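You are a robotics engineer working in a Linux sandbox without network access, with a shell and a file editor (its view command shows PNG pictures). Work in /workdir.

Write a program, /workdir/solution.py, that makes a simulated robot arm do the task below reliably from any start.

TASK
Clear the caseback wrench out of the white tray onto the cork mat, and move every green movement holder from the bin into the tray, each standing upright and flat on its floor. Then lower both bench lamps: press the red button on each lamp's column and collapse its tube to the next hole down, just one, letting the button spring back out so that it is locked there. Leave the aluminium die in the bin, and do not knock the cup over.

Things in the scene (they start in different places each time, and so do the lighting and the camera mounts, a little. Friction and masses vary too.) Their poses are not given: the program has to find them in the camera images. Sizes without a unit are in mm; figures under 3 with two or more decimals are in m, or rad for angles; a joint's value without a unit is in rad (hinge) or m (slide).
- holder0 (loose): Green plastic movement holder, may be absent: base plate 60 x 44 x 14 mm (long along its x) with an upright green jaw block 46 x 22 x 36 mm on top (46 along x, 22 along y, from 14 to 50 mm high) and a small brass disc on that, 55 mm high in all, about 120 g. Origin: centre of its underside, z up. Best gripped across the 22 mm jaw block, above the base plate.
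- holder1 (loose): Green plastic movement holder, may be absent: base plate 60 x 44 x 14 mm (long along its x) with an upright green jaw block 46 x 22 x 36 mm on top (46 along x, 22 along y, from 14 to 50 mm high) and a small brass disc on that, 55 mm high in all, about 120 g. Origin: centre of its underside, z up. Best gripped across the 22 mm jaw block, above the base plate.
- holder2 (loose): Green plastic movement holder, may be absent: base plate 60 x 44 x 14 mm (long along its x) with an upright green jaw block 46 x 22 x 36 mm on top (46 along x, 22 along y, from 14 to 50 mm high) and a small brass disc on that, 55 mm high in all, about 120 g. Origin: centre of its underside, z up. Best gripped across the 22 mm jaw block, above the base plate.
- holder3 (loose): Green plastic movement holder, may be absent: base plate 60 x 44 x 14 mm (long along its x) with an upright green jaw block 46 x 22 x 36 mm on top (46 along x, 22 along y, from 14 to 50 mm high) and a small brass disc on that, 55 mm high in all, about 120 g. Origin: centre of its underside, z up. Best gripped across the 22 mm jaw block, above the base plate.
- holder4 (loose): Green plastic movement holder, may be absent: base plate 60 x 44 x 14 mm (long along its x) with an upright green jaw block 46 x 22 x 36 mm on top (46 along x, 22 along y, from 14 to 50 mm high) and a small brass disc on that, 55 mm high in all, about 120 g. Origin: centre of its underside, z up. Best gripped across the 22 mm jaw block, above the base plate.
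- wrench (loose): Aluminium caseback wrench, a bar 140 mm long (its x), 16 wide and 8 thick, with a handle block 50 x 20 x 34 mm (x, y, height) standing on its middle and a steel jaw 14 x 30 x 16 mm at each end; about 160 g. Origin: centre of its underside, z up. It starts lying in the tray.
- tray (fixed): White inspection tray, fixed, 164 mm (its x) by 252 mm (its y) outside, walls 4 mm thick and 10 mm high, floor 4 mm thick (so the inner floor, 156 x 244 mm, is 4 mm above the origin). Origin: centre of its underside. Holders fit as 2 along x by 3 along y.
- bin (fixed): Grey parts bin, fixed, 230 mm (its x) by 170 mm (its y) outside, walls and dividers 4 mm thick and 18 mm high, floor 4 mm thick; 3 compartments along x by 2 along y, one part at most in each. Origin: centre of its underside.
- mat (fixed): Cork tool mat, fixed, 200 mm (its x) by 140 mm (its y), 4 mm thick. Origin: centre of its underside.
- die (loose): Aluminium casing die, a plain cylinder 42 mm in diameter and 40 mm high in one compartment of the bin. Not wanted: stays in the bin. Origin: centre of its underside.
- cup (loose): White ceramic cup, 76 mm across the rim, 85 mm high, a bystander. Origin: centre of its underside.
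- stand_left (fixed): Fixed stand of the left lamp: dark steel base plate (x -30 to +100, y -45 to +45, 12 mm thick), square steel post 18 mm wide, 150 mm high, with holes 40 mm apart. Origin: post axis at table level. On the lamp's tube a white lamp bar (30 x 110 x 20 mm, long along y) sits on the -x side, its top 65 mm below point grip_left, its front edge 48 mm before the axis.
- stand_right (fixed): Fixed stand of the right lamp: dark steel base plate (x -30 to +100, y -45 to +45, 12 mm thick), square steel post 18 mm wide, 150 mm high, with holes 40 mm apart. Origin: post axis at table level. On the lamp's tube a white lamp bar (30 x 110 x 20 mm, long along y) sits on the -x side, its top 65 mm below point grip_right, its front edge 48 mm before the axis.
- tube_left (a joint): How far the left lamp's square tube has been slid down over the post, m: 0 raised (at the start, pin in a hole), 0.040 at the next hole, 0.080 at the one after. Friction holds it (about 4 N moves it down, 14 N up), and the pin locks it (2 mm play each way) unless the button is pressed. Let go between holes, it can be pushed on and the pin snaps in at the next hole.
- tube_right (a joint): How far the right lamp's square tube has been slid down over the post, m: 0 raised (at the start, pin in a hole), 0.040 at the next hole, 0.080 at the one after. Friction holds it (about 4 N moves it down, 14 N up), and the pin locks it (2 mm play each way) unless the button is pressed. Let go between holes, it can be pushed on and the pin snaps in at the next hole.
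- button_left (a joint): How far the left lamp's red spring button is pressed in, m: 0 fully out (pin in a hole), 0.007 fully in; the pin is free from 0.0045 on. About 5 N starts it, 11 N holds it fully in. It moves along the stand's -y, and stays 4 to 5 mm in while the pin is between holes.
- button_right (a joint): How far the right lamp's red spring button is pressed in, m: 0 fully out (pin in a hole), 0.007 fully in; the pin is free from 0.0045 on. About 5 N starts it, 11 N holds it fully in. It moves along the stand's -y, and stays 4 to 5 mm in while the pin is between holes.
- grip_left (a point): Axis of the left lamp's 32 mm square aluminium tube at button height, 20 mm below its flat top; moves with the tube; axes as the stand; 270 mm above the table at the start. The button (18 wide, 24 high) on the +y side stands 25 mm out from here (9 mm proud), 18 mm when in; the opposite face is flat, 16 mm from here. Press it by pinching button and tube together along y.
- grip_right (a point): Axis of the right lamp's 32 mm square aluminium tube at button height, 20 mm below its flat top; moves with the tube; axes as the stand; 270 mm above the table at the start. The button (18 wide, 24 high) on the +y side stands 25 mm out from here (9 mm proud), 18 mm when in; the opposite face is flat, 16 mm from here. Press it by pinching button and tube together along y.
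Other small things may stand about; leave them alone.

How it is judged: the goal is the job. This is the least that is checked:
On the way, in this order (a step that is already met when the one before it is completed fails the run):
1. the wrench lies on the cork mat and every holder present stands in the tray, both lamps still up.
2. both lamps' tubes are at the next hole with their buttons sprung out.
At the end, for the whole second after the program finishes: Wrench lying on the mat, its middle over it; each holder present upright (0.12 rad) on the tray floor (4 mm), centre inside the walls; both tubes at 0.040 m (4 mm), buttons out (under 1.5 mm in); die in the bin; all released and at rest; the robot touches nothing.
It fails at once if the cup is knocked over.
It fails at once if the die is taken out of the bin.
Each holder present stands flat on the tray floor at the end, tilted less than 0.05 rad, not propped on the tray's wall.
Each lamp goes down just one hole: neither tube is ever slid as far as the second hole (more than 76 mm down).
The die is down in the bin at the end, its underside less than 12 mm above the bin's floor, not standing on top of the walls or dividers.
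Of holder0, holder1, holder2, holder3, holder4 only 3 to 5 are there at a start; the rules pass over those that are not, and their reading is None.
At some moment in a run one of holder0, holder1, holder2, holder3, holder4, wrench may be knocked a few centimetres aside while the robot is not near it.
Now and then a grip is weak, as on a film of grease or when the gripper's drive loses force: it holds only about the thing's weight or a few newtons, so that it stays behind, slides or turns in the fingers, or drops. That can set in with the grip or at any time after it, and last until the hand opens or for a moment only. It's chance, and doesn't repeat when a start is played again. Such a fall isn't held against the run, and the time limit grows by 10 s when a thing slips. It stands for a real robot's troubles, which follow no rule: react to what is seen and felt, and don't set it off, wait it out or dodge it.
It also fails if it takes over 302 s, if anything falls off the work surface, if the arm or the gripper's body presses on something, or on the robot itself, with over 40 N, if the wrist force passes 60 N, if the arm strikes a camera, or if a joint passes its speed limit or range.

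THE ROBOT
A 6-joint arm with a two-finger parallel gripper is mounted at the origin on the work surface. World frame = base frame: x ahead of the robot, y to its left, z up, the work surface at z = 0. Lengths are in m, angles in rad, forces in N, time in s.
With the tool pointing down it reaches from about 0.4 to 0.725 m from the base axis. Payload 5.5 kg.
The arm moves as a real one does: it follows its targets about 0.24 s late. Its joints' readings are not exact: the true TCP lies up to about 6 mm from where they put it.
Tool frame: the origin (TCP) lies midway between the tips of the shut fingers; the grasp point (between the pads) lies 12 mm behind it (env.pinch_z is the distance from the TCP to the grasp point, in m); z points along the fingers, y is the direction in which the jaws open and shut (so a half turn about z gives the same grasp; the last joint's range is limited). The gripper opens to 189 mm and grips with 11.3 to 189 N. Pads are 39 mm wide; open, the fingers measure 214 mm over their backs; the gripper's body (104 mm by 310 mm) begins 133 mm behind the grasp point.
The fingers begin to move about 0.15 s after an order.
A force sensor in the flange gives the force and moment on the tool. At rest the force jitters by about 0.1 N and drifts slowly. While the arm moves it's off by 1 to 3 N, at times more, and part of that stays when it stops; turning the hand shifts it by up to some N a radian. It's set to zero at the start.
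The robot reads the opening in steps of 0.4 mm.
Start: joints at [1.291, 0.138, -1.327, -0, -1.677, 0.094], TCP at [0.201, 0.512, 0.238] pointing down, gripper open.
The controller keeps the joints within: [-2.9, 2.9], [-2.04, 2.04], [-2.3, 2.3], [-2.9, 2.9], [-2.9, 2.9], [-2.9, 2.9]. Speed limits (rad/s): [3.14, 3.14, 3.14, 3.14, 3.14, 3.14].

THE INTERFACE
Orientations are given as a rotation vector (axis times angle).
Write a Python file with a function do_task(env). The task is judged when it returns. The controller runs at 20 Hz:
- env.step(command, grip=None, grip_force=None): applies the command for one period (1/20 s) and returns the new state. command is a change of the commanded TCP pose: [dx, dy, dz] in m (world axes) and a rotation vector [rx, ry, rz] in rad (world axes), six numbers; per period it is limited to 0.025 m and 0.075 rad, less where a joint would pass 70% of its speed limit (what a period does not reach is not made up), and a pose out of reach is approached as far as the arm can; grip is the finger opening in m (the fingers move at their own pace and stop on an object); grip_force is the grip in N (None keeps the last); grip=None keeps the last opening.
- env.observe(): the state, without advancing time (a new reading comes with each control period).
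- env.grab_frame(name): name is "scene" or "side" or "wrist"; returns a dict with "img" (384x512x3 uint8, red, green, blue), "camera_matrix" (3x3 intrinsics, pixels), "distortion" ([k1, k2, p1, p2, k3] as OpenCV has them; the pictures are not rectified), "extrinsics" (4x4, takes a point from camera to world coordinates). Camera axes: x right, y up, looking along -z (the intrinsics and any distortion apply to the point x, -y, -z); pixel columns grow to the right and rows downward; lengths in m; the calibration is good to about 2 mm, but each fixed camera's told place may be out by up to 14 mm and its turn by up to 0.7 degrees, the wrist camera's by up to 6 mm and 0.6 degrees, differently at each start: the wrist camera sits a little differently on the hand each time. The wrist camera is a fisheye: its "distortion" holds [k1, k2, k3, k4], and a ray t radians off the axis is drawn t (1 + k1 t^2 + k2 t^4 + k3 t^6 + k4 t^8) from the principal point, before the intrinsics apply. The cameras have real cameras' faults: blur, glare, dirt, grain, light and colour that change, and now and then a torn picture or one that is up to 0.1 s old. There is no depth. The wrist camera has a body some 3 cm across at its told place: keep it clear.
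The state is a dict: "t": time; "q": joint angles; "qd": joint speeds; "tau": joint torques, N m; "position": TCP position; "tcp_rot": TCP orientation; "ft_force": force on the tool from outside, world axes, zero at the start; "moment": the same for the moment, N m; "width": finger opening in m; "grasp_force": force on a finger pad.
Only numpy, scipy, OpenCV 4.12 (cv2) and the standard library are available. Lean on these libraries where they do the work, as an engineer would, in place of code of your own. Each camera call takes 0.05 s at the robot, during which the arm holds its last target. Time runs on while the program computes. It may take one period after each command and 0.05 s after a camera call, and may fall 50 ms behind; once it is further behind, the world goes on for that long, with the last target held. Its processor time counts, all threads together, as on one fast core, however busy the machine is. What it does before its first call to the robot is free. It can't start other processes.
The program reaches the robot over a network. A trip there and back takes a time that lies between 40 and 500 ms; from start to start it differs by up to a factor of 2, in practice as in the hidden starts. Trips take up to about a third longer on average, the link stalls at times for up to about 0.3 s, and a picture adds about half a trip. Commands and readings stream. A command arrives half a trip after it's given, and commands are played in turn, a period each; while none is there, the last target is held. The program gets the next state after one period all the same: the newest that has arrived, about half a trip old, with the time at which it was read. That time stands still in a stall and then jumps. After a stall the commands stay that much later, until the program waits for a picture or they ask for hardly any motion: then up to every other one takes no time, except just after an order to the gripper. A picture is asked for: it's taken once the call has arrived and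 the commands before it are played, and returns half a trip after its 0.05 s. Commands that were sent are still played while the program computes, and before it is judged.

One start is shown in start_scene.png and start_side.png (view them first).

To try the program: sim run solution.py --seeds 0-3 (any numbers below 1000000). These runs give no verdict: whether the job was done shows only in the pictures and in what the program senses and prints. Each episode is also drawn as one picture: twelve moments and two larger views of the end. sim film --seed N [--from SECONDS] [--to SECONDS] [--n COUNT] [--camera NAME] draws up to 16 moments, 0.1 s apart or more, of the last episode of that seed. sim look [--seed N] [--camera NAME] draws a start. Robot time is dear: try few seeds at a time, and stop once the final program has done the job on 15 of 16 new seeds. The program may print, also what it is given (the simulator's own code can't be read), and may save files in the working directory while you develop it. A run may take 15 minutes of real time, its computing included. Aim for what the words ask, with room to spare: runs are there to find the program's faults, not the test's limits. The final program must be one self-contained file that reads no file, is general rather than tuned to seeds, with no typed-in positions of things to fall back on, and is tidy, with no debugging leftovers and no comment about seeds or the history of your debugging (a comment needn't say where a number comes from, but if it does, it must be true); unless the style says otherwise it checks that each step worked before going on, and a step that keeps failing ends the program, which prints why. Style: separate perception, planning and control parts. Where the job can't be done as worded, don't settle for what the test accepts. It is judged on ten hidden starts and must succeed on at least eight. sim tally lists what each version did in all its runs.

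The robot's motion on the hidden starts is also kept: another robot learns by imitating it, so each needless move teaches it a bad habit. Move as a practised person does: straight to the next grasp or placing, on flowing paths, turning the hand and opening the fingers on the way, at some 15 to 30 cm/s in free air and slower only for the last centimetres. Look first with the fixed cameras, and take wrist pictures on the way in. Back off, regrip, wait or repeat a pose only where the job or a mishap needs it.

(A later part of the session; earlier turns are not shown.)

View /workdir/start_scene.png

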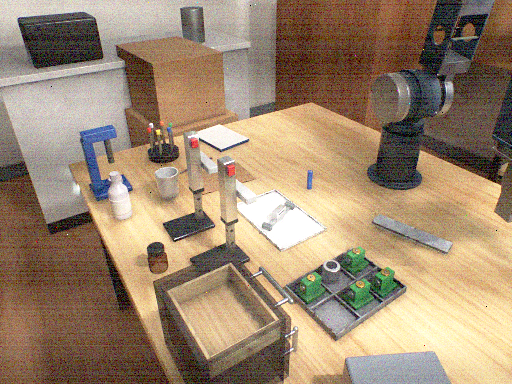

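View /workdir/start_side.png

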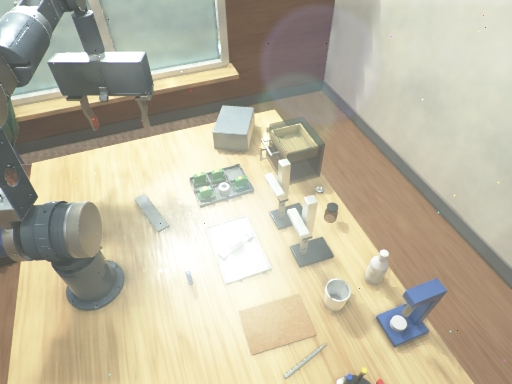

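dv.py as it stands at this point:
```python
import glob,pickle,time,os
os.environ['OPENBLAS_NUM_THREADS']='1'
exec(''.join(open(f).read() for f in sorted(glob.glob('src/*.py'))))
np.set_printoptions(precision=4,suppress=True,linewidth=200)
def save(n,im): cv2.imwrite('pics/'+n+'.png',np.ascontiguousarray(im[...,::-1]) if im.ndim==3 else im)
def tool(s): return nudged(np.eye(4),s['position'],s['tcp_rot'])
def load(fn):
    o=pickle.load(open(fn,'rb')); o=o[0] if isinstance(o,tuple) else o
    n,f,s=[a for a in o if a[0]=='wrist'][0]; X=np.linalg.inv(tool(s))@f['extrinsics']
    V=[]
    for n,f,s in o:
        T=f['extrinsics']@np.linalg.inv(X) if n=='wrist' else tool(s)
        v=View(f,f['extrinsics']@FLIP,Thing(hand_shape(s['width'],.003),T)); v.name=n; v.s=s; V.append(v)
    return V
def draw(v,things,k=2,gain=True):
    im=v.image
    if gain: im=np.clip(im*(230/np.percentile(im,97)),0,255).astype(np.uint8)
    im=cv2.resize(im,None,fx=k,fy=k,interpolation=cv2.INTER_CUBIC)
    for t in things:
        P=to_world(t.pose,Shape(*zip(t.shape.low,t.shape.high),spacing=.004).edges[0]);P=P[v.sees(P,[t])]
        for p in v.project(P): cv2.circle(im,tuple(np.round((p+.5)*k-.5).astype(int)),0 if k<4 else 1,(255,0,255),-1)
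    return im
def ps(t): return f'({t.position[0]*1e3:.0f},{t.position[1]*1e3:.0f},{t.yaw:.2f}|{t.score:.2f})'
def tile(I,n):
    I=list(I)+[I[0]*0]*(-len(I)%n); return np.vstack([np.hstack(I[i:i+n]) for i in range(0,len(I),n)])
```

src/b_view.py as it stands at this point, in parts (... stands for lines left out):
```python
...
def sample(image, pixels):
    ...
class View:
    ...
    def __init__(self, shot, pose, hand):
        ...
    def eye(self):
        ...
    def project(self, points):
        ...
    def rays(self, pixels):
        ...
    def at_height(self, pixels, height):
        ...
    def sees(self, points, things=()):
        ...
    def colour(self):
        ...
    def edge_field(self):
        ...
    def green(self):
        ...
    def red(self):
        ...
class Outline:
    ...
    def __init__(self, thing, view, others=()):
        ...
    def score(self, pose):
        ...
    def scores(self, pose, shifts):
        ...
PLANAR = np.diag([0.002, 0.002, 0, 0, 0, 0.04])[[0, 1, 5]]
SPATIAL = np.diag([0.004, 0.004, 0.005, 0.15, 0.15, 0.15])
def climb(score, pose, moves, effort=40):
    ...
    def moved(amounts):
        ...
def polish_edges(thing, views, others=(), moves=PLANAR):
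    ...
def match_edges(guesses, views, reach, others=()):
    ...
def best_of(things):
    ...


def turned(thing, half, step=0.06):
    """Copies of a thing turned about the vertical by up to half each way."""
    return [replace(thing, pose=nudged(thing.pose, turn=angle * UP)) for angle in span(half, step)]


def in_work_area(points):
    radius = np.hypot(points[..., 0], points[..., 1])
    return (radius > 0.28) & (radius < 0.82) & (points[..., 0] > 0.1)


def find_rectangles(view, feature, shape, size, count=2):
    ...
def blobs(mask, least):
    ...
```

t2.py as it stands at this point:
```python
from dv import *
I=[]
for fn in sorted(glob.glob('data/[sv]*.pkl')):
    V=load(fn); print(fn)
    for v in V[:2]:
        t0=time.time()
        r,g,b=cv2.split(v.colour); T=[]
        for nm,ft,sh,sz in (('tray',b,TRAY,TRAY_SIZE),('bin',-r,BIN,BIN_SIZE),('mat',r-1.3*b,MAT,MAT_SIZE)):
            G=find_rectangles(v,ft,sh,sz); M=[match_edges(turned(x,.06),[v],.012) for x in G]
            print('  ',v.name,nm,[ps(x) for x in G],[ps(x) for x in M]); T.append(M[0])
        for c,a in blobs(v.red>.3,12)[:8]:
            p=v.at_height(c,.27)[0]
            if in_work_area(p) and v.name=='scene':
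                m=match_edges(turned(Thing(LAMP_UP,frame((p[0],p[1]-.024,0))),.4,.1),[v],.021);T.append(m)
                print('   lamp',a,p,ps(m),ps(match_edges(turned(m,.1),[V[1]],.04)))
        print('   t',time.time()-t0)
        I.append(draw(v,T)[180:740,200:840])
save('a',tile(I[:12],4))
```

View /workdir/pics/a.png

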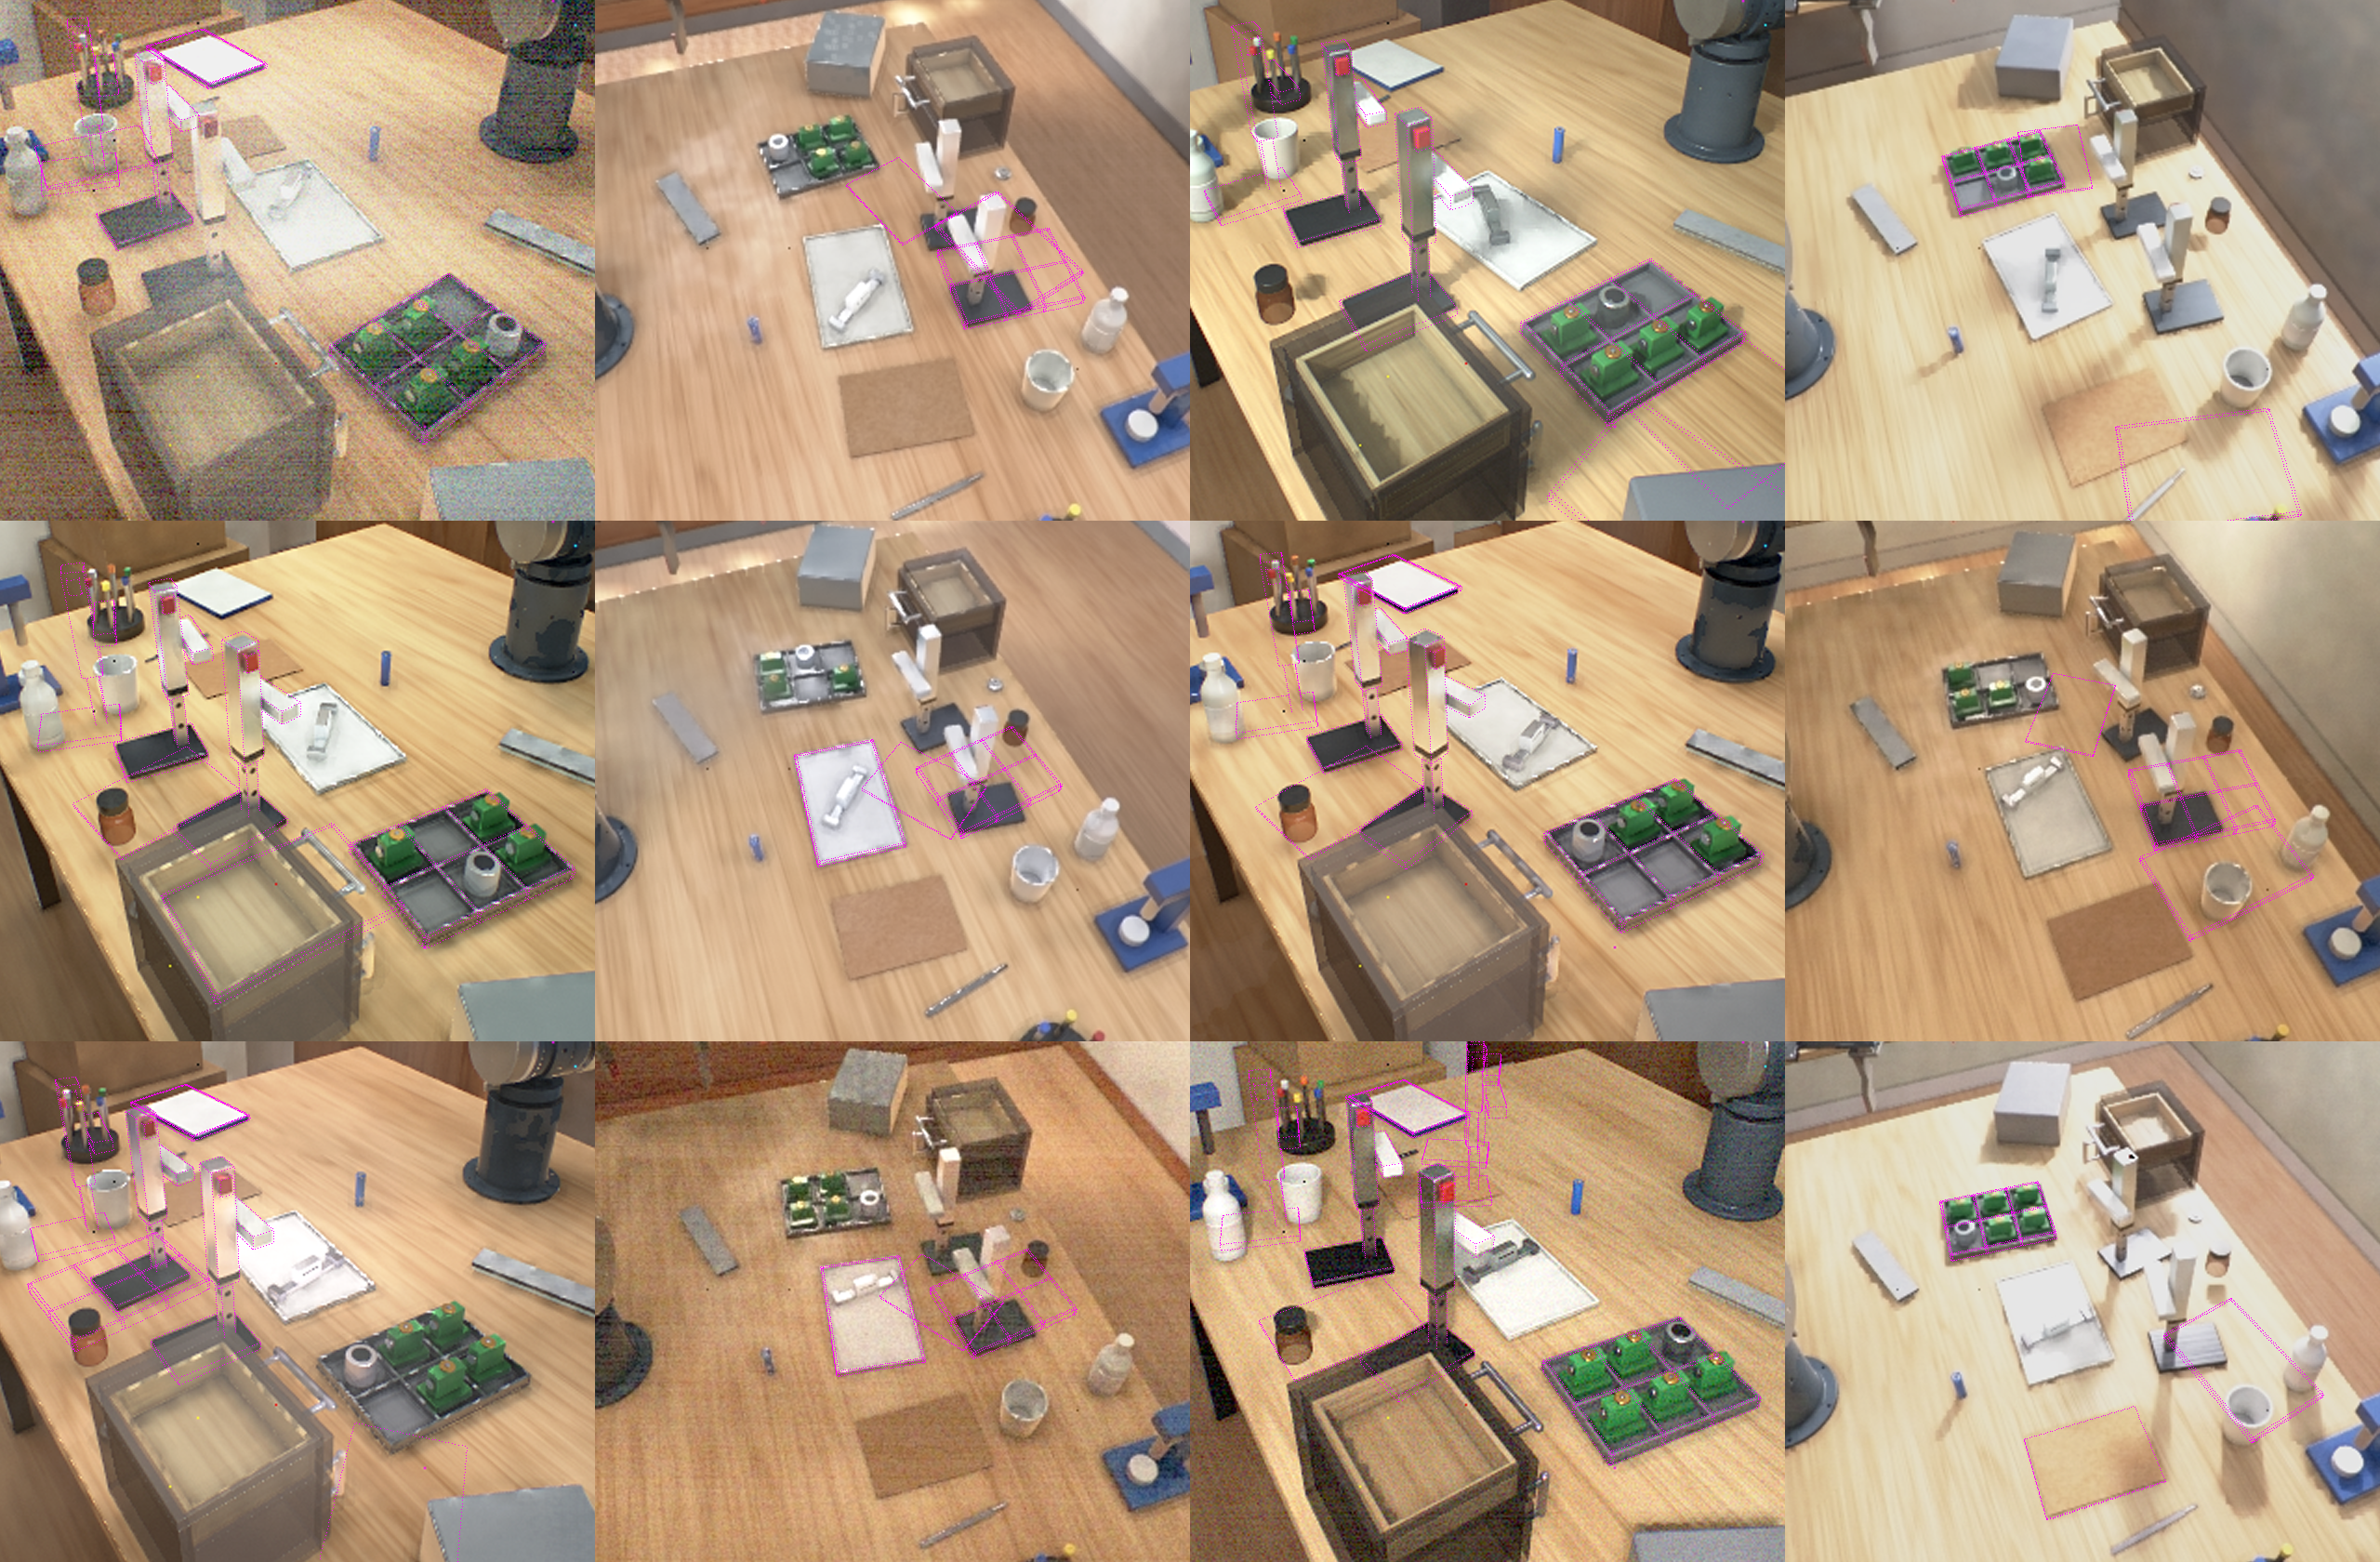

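```bash
cd /workdir; python3 - <<'E'
s=open('src/b_view.py').read()
i=s.index('def in_work_area')
s=s[:i]
open('src/b_view.py','w').write(s)
E
cat > src/c_find.py <<'E'
def within_reach(points, near=0.36, far=0.68):
    radius = np.hypot(points[..., 0], points[..., 1])
    return (radius > near) & (radius < far) & (points[..., 0] > 0.1)


def peaks(score, allowed, apart, count):
    """Indices of the highest local maxima of a map."""
    tops = np.argwhere((score == ndimage.maximum_filter(score, apart)) & allowed)
    return sorted(map(tuple, tops), key=lambda top: -score[top])[:count]


def find_rectangles(view, tint, shape, size, count=2):
    """Guesses for a flat rectangle whose colour steps by the given tint along all four sides."""
    cell = 0.006
    x, y = np.meshgrid(span(0.8, cell), span(0.8, cell), indexing="ij")
    grid = np.dstack([x, y, np.full_like(x, FLOOR)])
    feature = cv2.GaussianBlur(view.colour @ np.float32(tint), (0, 0), 1)
    plan = sample(feature, view.project(grid))
    cells = np.round(size / cell / 2).astype(int)
    yaws, scores = span(np.pi / 2, np.pi / 36)[1:], []
    for yaw in yaws:
        spin = cv2.getRotationMatrix2D((len(plan) // 2,) * 2, -np.degrees(yaw), 1)
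        slopes = np.gradient(cv2.warpAffine(plan, spin, plan.shape))
        energy = slopes[0] ** 2 + slopes[1] ** 2 + 0.02 ** 2
        sides = []
        for axis, window in enumerate(((2 * cells[1] - 1, 1), (1, 2 * cells[0] - 1))):
            step = cv2.blur(slopes[axis] * np.abs(slopes[axis]) / energy, window)
            sides += [sign * np.roll(step, sign * cells[axis], axis) for sign in (-1, 1)]
        scores.append(cv2.warpAffine(np.minimum.reduce(sides) + sum(sides), spin, plan.shape,
                                     flags=cv2.WARP_INVERSE_MAP))
    scores = np.array(scores)
    return [Thing(shape, frame((x[i, j], y[i, j], 0), yaws[scores[:, i, j].argmax()]),
                  scores[:, i, j].max() / 5)
            for i, j in peaks(scores.max(0), within_reach(grid), 15, count)]


def find_fixture(name, views):
    """The tray, bin or mat, from the first view that shows it plainly, or else the best guess."""
    shape, size, tint = {"tray": (TRAY, TRAY_SIZE, (-0.8, 0, 1)),
                         "bin": (BIN, BIN_SIZE, (-1, 0, 0.5)),
                         "mat": (MAT, MAT_SIZE, (0, -0.3, -0.7))}[name]
    found = []
    for view in views:
        for guess in find_rectangles(view, tint, shape, size):
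            fit = match_edges(turned(guess, 0.06), [view], 0.012)
            found.append(replace(fit, score=min(fit.score, guess.score)))
            if found[-1].score > 0.35:
                return found[-1]
    return best_of(found)


def find_lamps(scene, side):
    """Both lamps, left one first: red spots in one view, confirmed by outline in both."""
    spots = cv2.GaussianBlur(scene.red, (0, 0), 2.5) - cv2.GaussianBlur(scene.red, (0, 0), 7)
    found = []
    for row, column in peaks(spots, spots > 0.02, 15, 25):
        button = scene.at_height((column, row), GRIP_HEIGHT)[0]
        if not within_reach(button, far=0.78):
            continue
        guess = Thing(LAMP_UP, frame(button - (0, 0.021, GRIP_HEIGHT)))
        first = match_edges(turned(guess, 0.5, 0.1), [scene], 0.018)
        second = match_edges(turned(first, 0.1, 0.1), [side], 0.045)
        if all(np.linalg.norm(first.position - lamp.position) > 0.1 or lamp.score < 0.2
               for lamp in found):
            pose = frame((first.position + second.position) / 2, best_of([first, second]).yaw)
            found.append(Thing(LAMP_UP, pose, (first.score + second.score) / 2))
        if sum(lamp.score > 0.3 for lamp in found) == 2:
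            break
    lamps = sorted(found, key=lambda lamp: -lamp.score)[:2]
    return sorted(lamps, key=lambda lamp: -lamp.position[1])


def find_wrench(views, centres, reach, others):
    """The wrench lying flat at any angle, within reach of one of the centres."""
    guesses = [Thing(WRENCH, frame(centre, yaw))
               for centre in centres for yaw in span(np.pi / 2, np.pi / 32)[1:]]
    return match_edges(guesses, views, reach, others)


def pad_outline(opening):
    """Points and directions along the rims of both finger pads, in the tool frame."""
    rim = np.array([(0.019, -0.002), (-0.019, -0.002), (-0.019, -0.043), (0.019, -0.043)])
    points, directions = [], []
    for side, (start, end) in product((-1, 1), zip(rim, np.roll(rim, -1, 0))):
        points += [(x, side * opening / 2, z) for x, z in np.linspace(start, end, 14)[1:-1]]
        directions += [(end[0] - start[0], 0, end[1] - start[1])] * 12
    return np.array(points), np.array(directions) / 0.04


E
cat > t2.py <<'E'
from dv import *
I=[];J=[]
for fn in sorted(glob.glob('data/[sv]*.pkl')):
    if 's5' in fn: continue
    V=load(fn); sc,sd=V[:2]
    t0=time.time()
    T=[find_fixture(n,[sd,sc]) for n in ('tray','bin','mat')];t1=time.time()
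    L=find_lamps(sc,sd);t2=time.time()
    print(fn,[ps(t) for t in T+L],round(t1-t0,2),round(t2-t1,2))
    for v in [sc,sd]+V[4:5]*(len(V)>6):
        t0=time.time()
        M=[match_edges(turned(t,.06),[v],.04) for t in T+L];t1=time.time()
        w=find_wrench([v],to_world(M[0].pose,[(0,y,FLOOR) for y in (-.05,.05)]),.048,M[3:])
        print('    ',v.name,[ps(t) for t in M+[w]],round(t1-t0,2),round(time.time()-t1,2))
        c=(v.project(M[0].position)*4).astype(int)
        I.append(draw(v,M+[w],4)[c[1]-180:c[1]+180,c[0]-200:c[0]+200])
        if v.name=='wrist':J.append(draw(v,M+[w],3)[:800])
save('a',tile(I,5));save('b',tile(J,2))
E
python3 t2.py
```

View /workdir/pics/a.png

View /workdir/pics/b.png

```text
data/s0.pkl ['(490,-46,-0.12|0.61)', '(510,307,0.07|0.44)', '(494,-304,-0.16|0.50)', '(686,17,-0.19|0.33)', '(681,-162,-0.04|0.43)'] 0.33 0.09
     scene ['(485,-48,-0.12|0.20)', '(505,301,0.07|0.29)', '(455,-300,-0.25|0.07)', '(685,16,-0.17|0.20)', '(680,-163,-0.04|0.25)', '(475,-92,0.64|0.05)'] 0.06 0.11
     side ['(490,-46,-0.12|0.61)', '(510,307,0.07|0.44)', '(494,-304,-0.16|0.50)', '(687,18,-0.19|0.48)', '(682,-161,-0.04|0.61)', '(482,-89,0.63|0.25)'] 0.06 0.13
data/s1.pkl ['(495,-15,0.10|0.74)', '(494,270,-0.02|0.58)', '(499,-340,0.01|0.49)', '(689,62,-0.02|0.49)', '(679,-162,-0.17|0.66)'] 0.29 0.09
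     scene ['(512,9,0.11|0.53)', '(509,288,-0.02|0.56)', '(532,-307,0.07|0.28)', '(699,80,-0.06|0.36)', '(688,-147,-0.17|0.68)', '(518,-15,1.18|0.43)'] 0.06 0.11
     side ['(495,-15,0.10|0.74)', '(494,270,-0.02|0.58)', '(499,-340,0.01|0.49)', '(680,47,-0.03|0.62)', '(670,-177,-0.13|0.64)', '(497,-49,1.16|0.29)'] 0.06 0.15
data/s2.pkl ['(502,-30,-0.11|0.72)', '(524,310,-0.10|0.40)', '(500,-301,-0.09|0.37)', '(695,76,0.06|0.42)', '(703,-126,-0.16|0.61)'] 0.29 0.08
     scene ['(495,-17,-0.10|0.67)', '(515,314,-0.12|0.57)', '(497,-268,-0.11|0.33)', '(691,82,0.12|0.30)', '(699,-116,-0.19|0.57)', '(494,-13,0.79|0.27)'] 0.06 0.1
     side ['(502,-30,-0.11|0.72)', '(524,310,-0.10|0.40)', '(500,-301,-0.09|0.37)', '(699,70,0.06|0.55)', '(708,-136,-0.16|0.65)', '(500,-30,0.81|0.24)'] 0.06 0.11
data/s3.pkl ['(488,-52,0.01|0.58)', '(492,269,-0.10|0.46)', '(518,-330,-0.00|0.72)', '(690,51,0.20|0.44)', '(681,-151,-0.11|0.62)'] 0.29 0.08
     scene ['(489,-40,-0.00|0.57)', '(491,286,-0.10|0.56)', '(522,-318,0.01|0.32)', '(692,58,0.25|0.35)', '(683,-146,-0.12|0.60)', '(483,16,0.44|0.24)'] 0.06 0.12
     side ['(488,-52,0.01|0.58)', '(492,269,-0.10|0.44)', '(518,-330,-0.00|0.72)', '(688,43,0.20|0.55)', '(679,-156,-0.11|0.64)', '(483,5,0.43|0.31)'] 0.05 0.11
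data/s4.pkl ['(500,-34,-0.11|0.37)', '(500,273,-0.08|0.56)', '(454,279,1.50|0.48)', '(677,56,-0.04|0.35)', '(687,-142,0.06|0.50)'] 0.45 0.09
     scene ['(497,-35,-0.13|0.47)', '(500,273,-0.08|0.56)', '(451,250,1.48|0.55)', '(678,55,-0.04|0.37)', '(688,-144,0.06|0.61)', '(505,14,0.14|0.25)'] 0.05 0.11
     side ['(500,-34,-0.11|0.37)', '(499,258,-0.10|0.26)', '(460,294,1.47|0.36)', '(676,58,-0.08|0.33)', '(685,-140,0.05|0.40)', '(506,21,0.13|0.14)'] 0.06 0.11
data/v5.pkl ['(500,-10,-0.06|0.55)', '(478,289,-0.13|0.60)', '(523,289,1.39|0.73)', '(687,72,0.17|0.44)', '(681,-165,-0.22|0.57)'] 0.3 0.08
     scene ['(504,-19,-0.08|0.24)', '(483,271,-0.13|0.38)', '(528,251,1.43|0.35)', '(690,63,0.16|0.30)', '(684,-176,-0.21|0.54)', '(507,-50,0.11|0.27)'] 0.05 0.1
     side ['(500,-10,-0.06|0.56)', '(477,289,-0.12|0.60)', '(523,286,1.40|0.77)', '(684,81,0.17|0.58)', '(678,-154,-0.22|0.61)', '(491,-32,0.12|0.20)'] 0.05 0.11
     wrist ['(512,-10,-0.05|0.70)', '(491,280,-0.14|0.62)', '(531,275,1.43|0.74)', '(694,75,0.19|0.60)', '(688,-161,-0.23|0.58)', '(511,-38,0.11|0.44)'] 0.06 0.1
data/v6.pkl ['(505,-29,-0.04|0.68)', '(541,300,-0.06|0.58)', '(518,-319,0.10|0.49)', '(684,77,0.13|0.40)', '(681,-173,-0.04|0.52)'] 0.25 0.09
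     scene ['(509,-38,-0.03|0.33)', '(539,292,-0.05|0.47)', '(529,-321,0.11|0.20)', '(685,71,0.19|0.24)', '(684,-178,-0.03|0.45)', '(508,-83,0.59|0.24)'] 0.06 0.1
     side ['(505,-29,-0.04|0.68)', '(541,300,-0.06|0.58)', '(518,-319,0.10|0.49)', '(684,83,0.13|0.57)', '(679,-168,-0.04|0.59)', '(505,-73,0.55|0.23)'] 0.06 0.11
     wrist ['(502,-45,-0.02|0.59)', '(530,299,-0.05|0.55)', '(517,-325,0.11|0.29)', '(679,79,0.14|0.59)', '(675,-177,-0.03|0.51)', '(498,-82,0.57|0.43)'] 0.07 0.1
data/v7.pkl ['(491,1,-0.07|0.61)', '(483,315,0.09|0.44)', '(511,-310,-0.06|0.36)', '(673,53,0.04|0.42)', '(687,-134,0.24|0.60)'] 0.23 0.08
     scene ['(488,4,-0.08|0.51)', '(485,312,0.10|0.52)', '(529,-300,-0.11|0.17)', '(672,52,0.01|0.34)', '(685,-133,0.23|0.61)', '(483,-31,-0.07|0.23)'] 0.06 0.1
     side ['(491,1,-0.06|0.61)', '(483,315,0.09|0.44)', '(511,-310,-0.06|0.36)', '(673,53,0.04|0.51)', '(689,-134,0.25|0.60)', '(477,-37,0.06|0.13)'] 0.05 0.11
     wrist ['(500,-2,-0.06|0.61)', '(493,311,0.09|0.49)', '(521,-312,-0.05|0.42)', '(683,50,0.03|0.62)', '(698,-139,0.26|0.58)', '(498,-45,0.05|0.25)'] 0.07 0.1
data/v8.pkl ['(487,-18,0.07|0.64)', '(519,263,-0.02|0.50)', '(471,-335,-0.08|0.46)', '(682,18,-0.05|0.47)', '(678,-166,0.06|0.63)'] 0.24 0.08
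     scene ['(501,-1,0.06|0.56)', '(535,279,-0.05|0.61)', '(488,-315,-0.08|0.19)', '(689,27,-0.05|0.47)', '(684,-160,0.05|0.62)', '(514,-34,0.41|0.11)'] 0.06 0.11
     side ['(487,-19,0.06|0.64)', '(519,263,-0.02|0.50)', '(471,-335,-0.08|0.46)', '(675,10,-0.06|0.46)', '(672,-173,0.06|0.65)', '(493,-59,0.46|0.19)'] 0.05 0.11
     wrist ['(491,2,0.07|0.65)', '(525,284,-0.04|0.53)', '(480,-312,-0.07|0.42)', '(682,35,-0.04|0.57)', '(678,-153,0.07|0.60)', '(496,-39,0.45|0.39)'] 0.08 0.1
```

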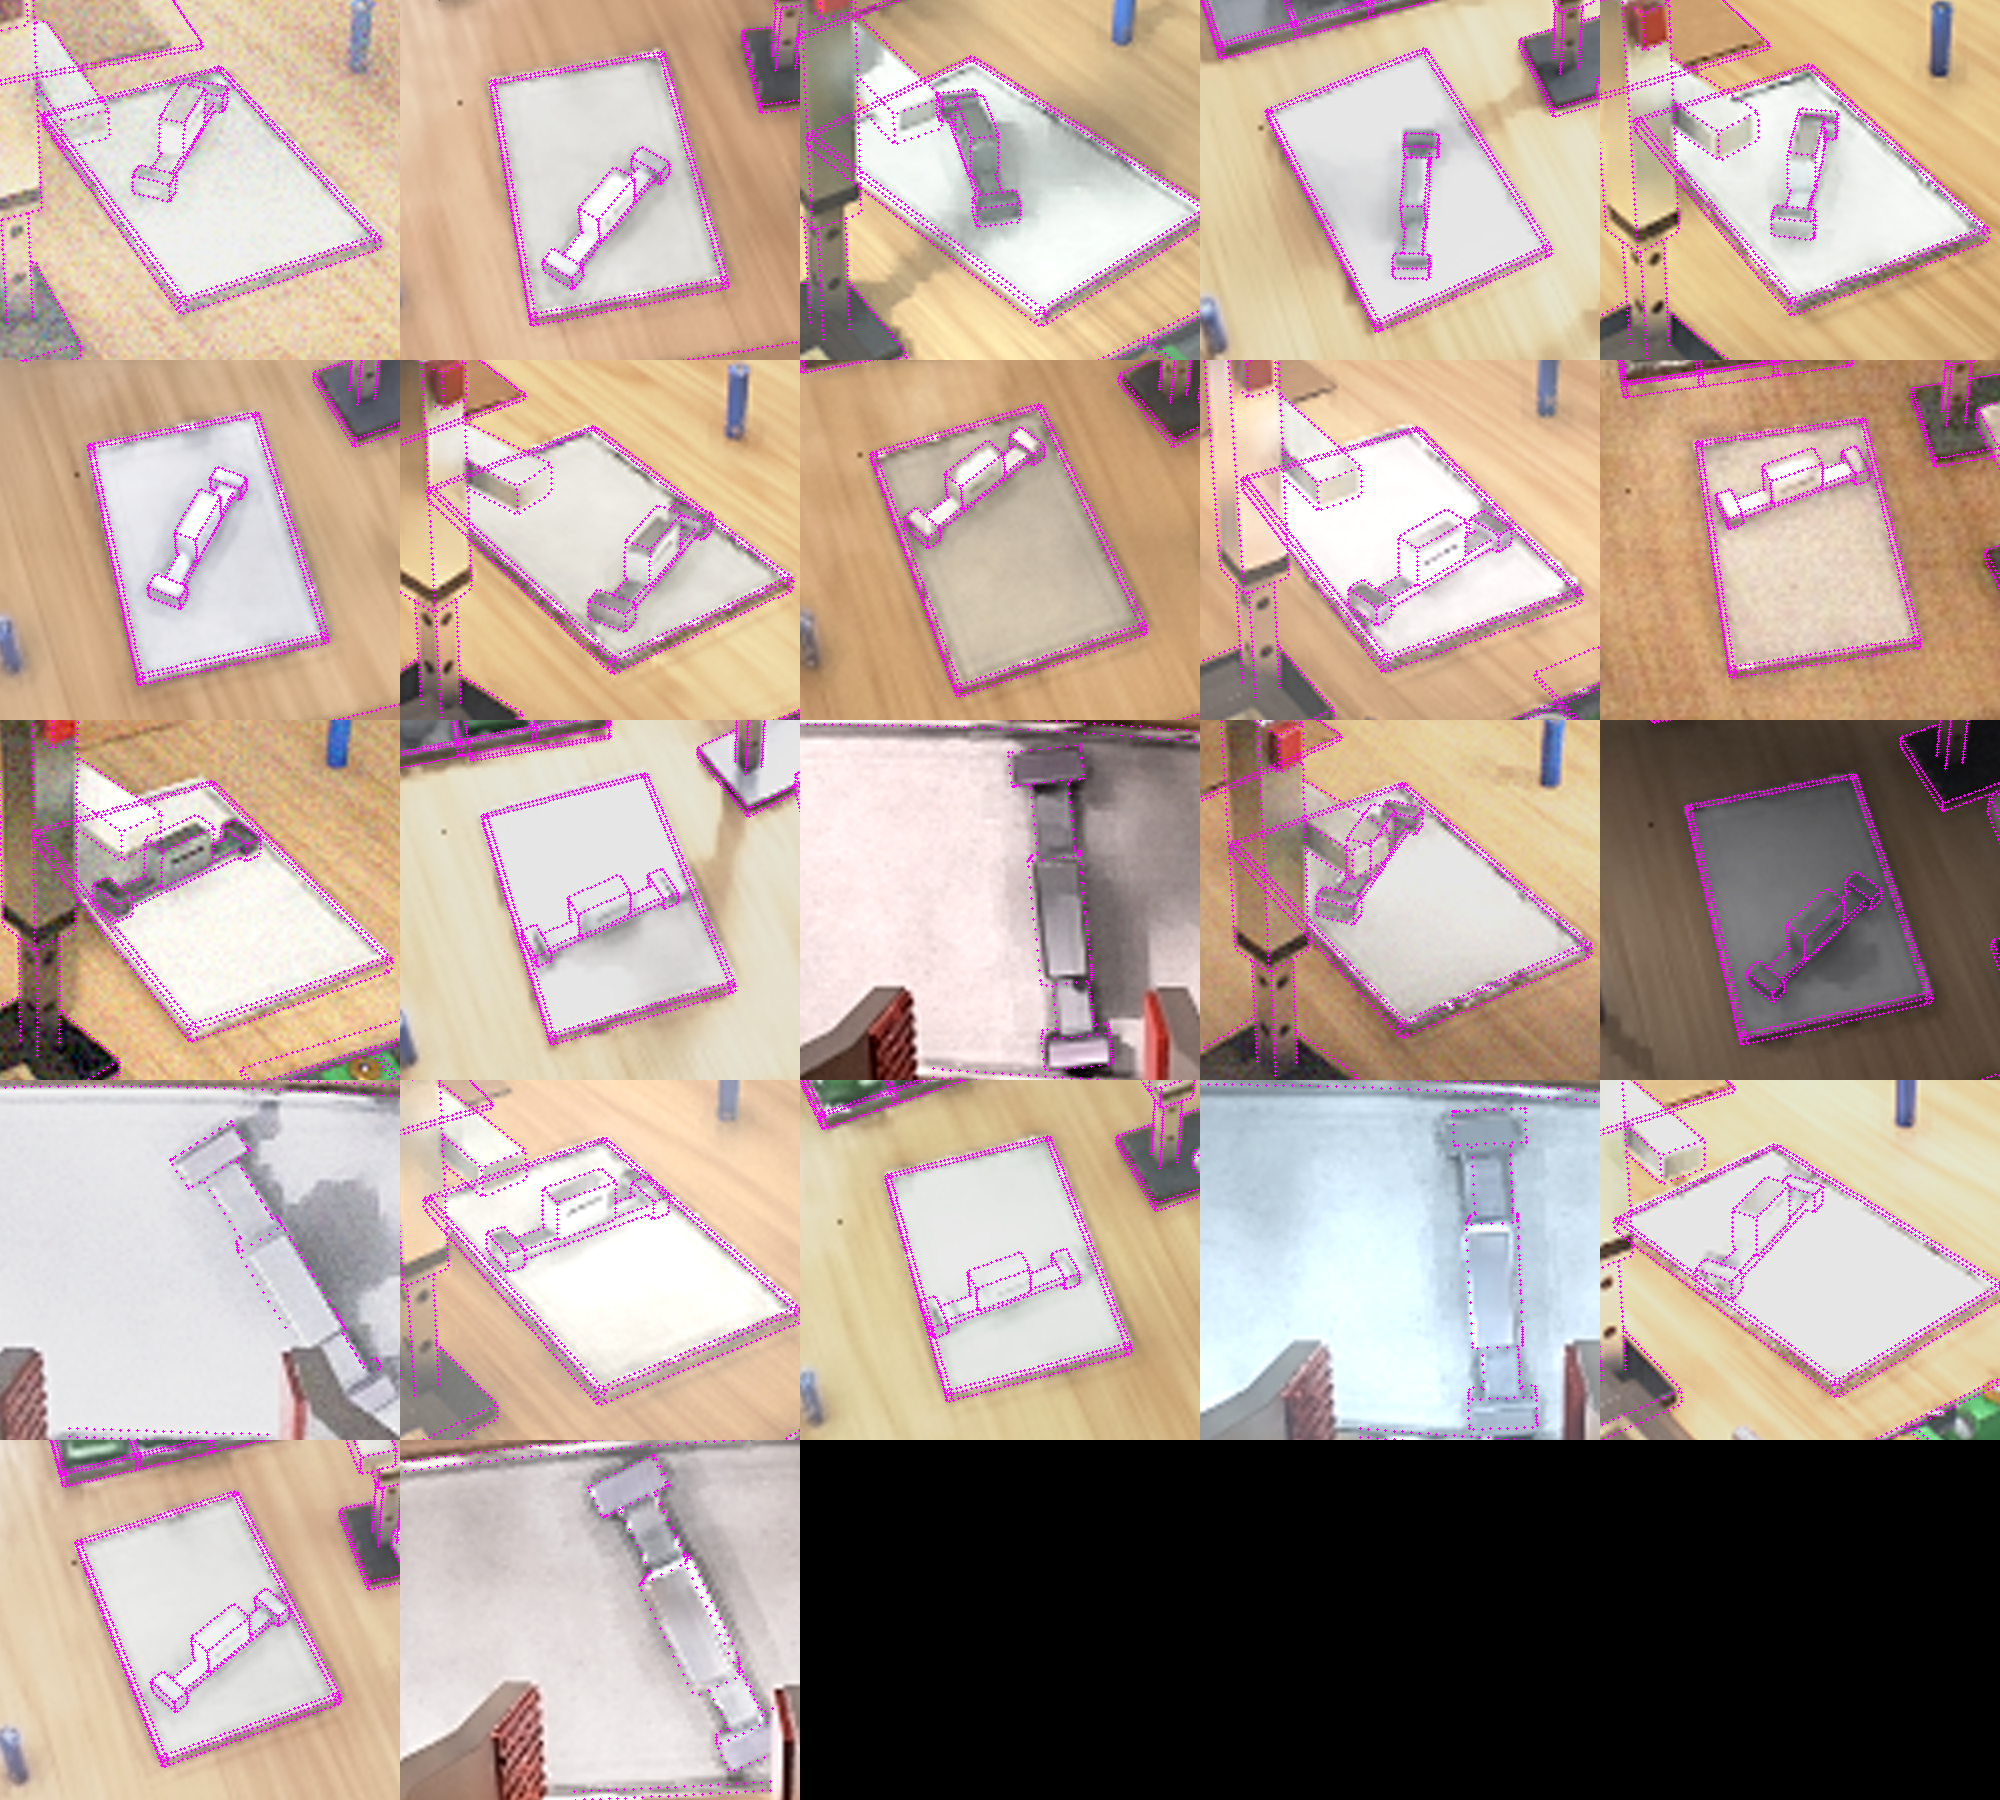

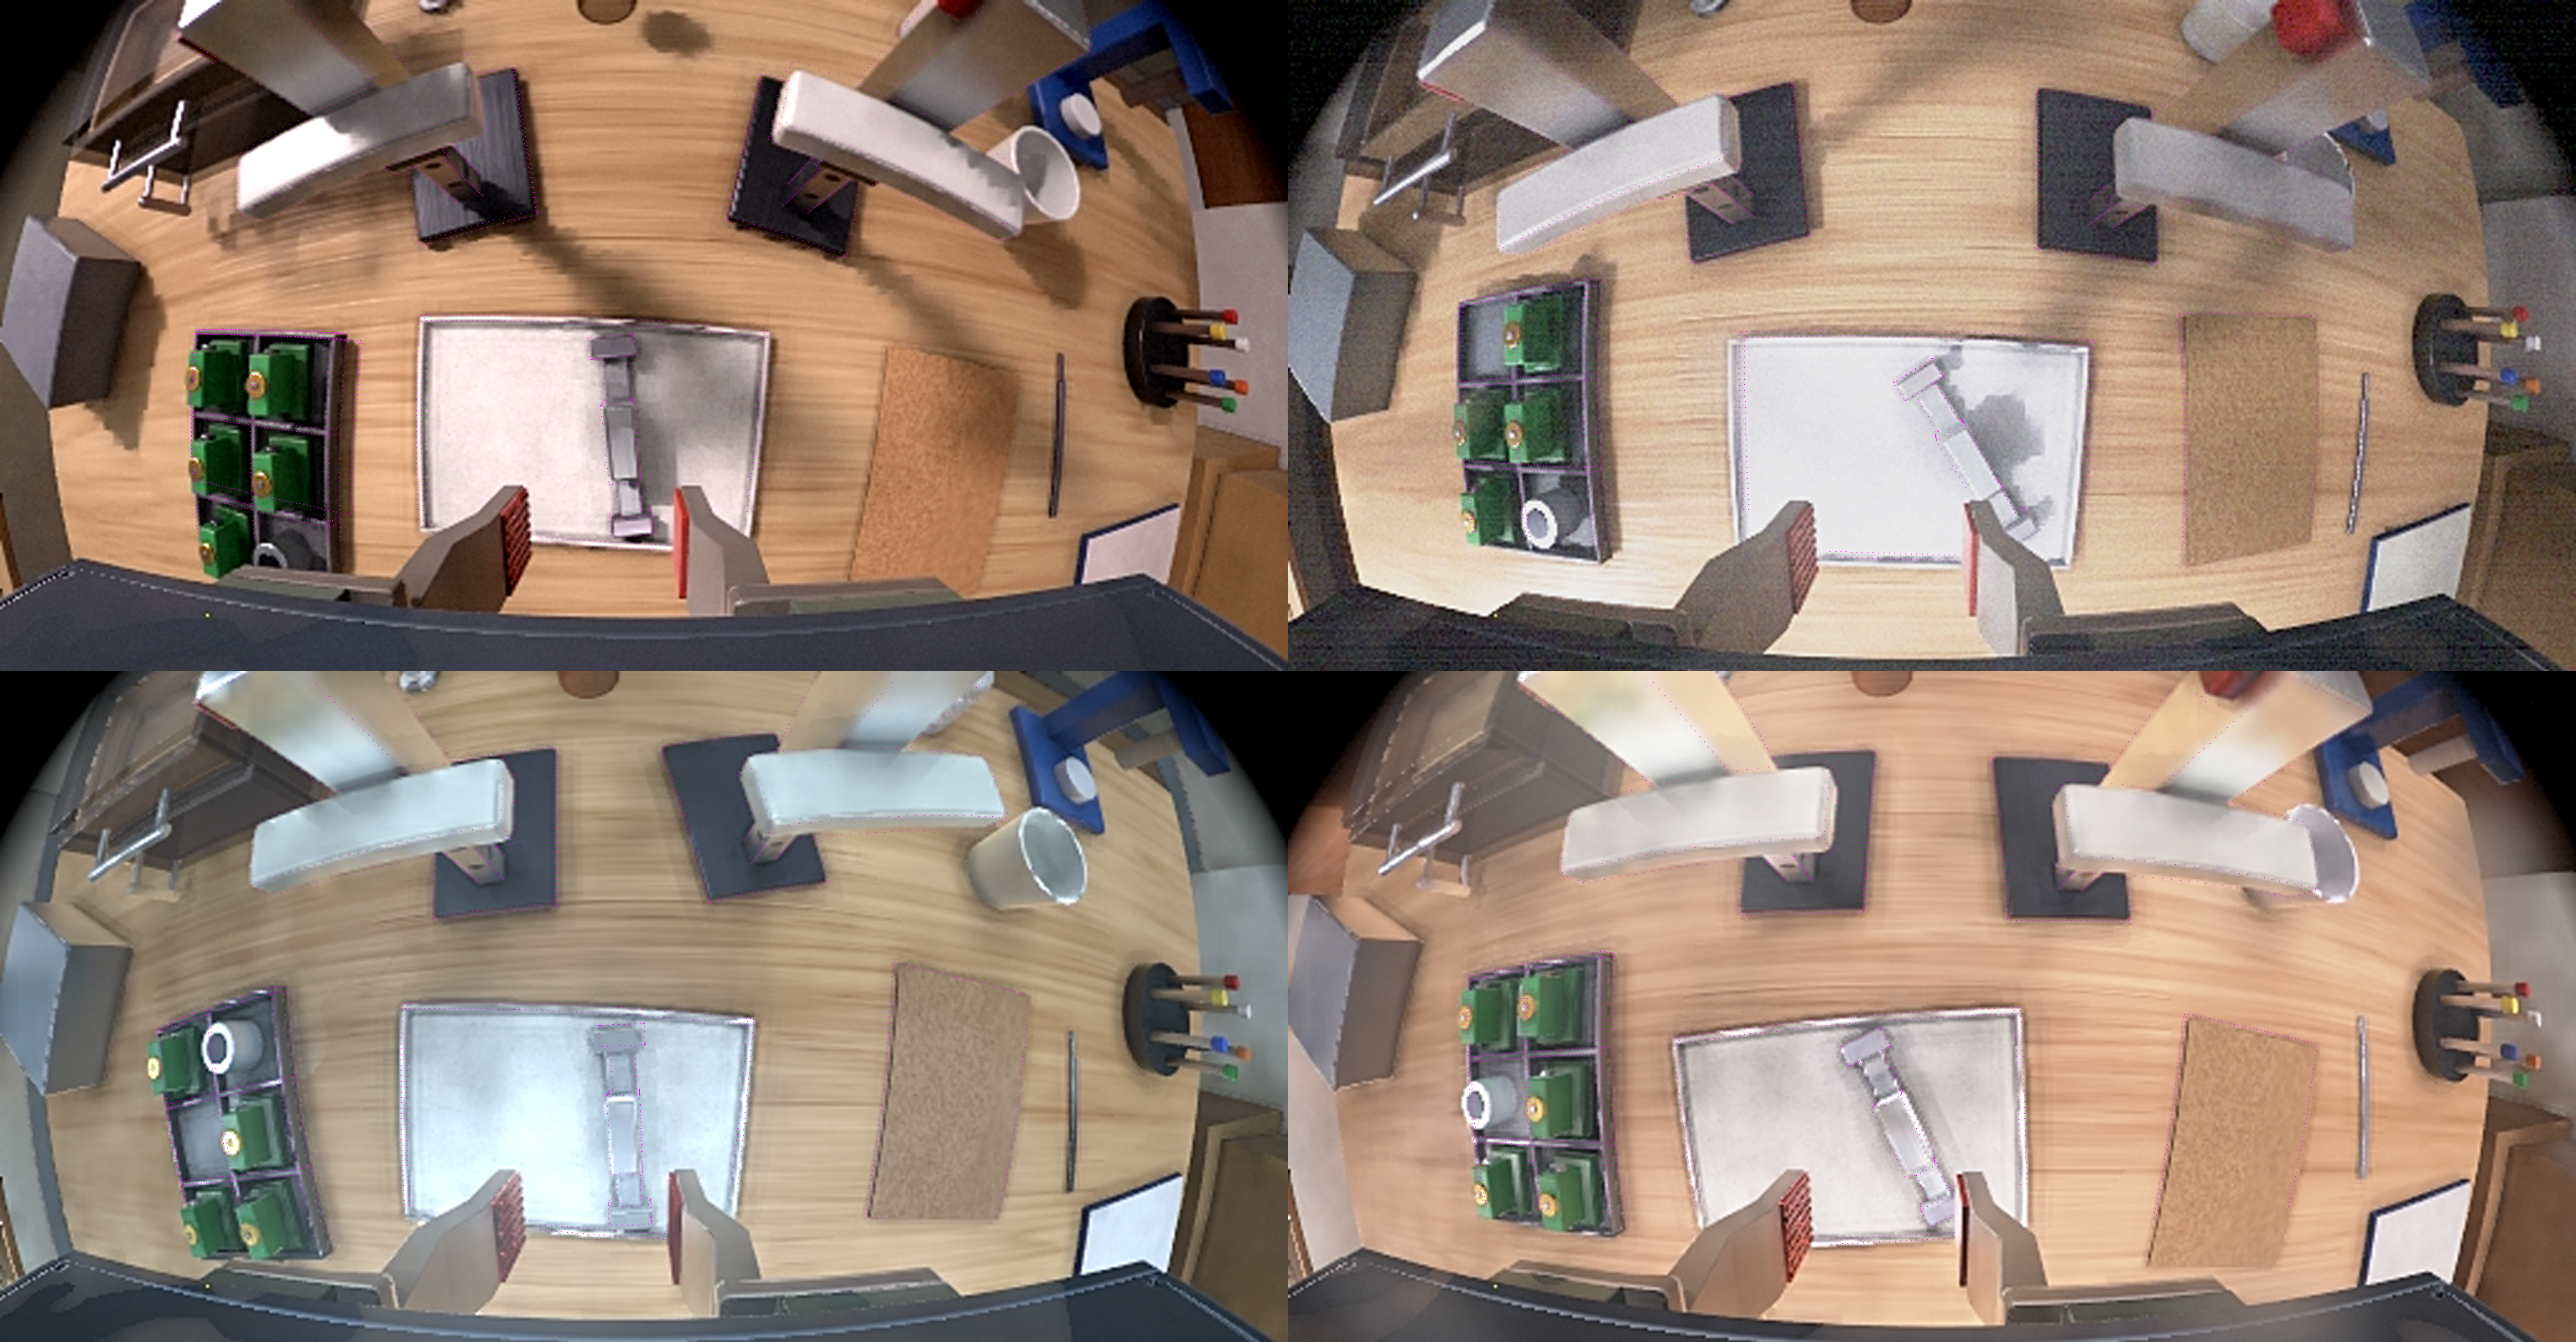

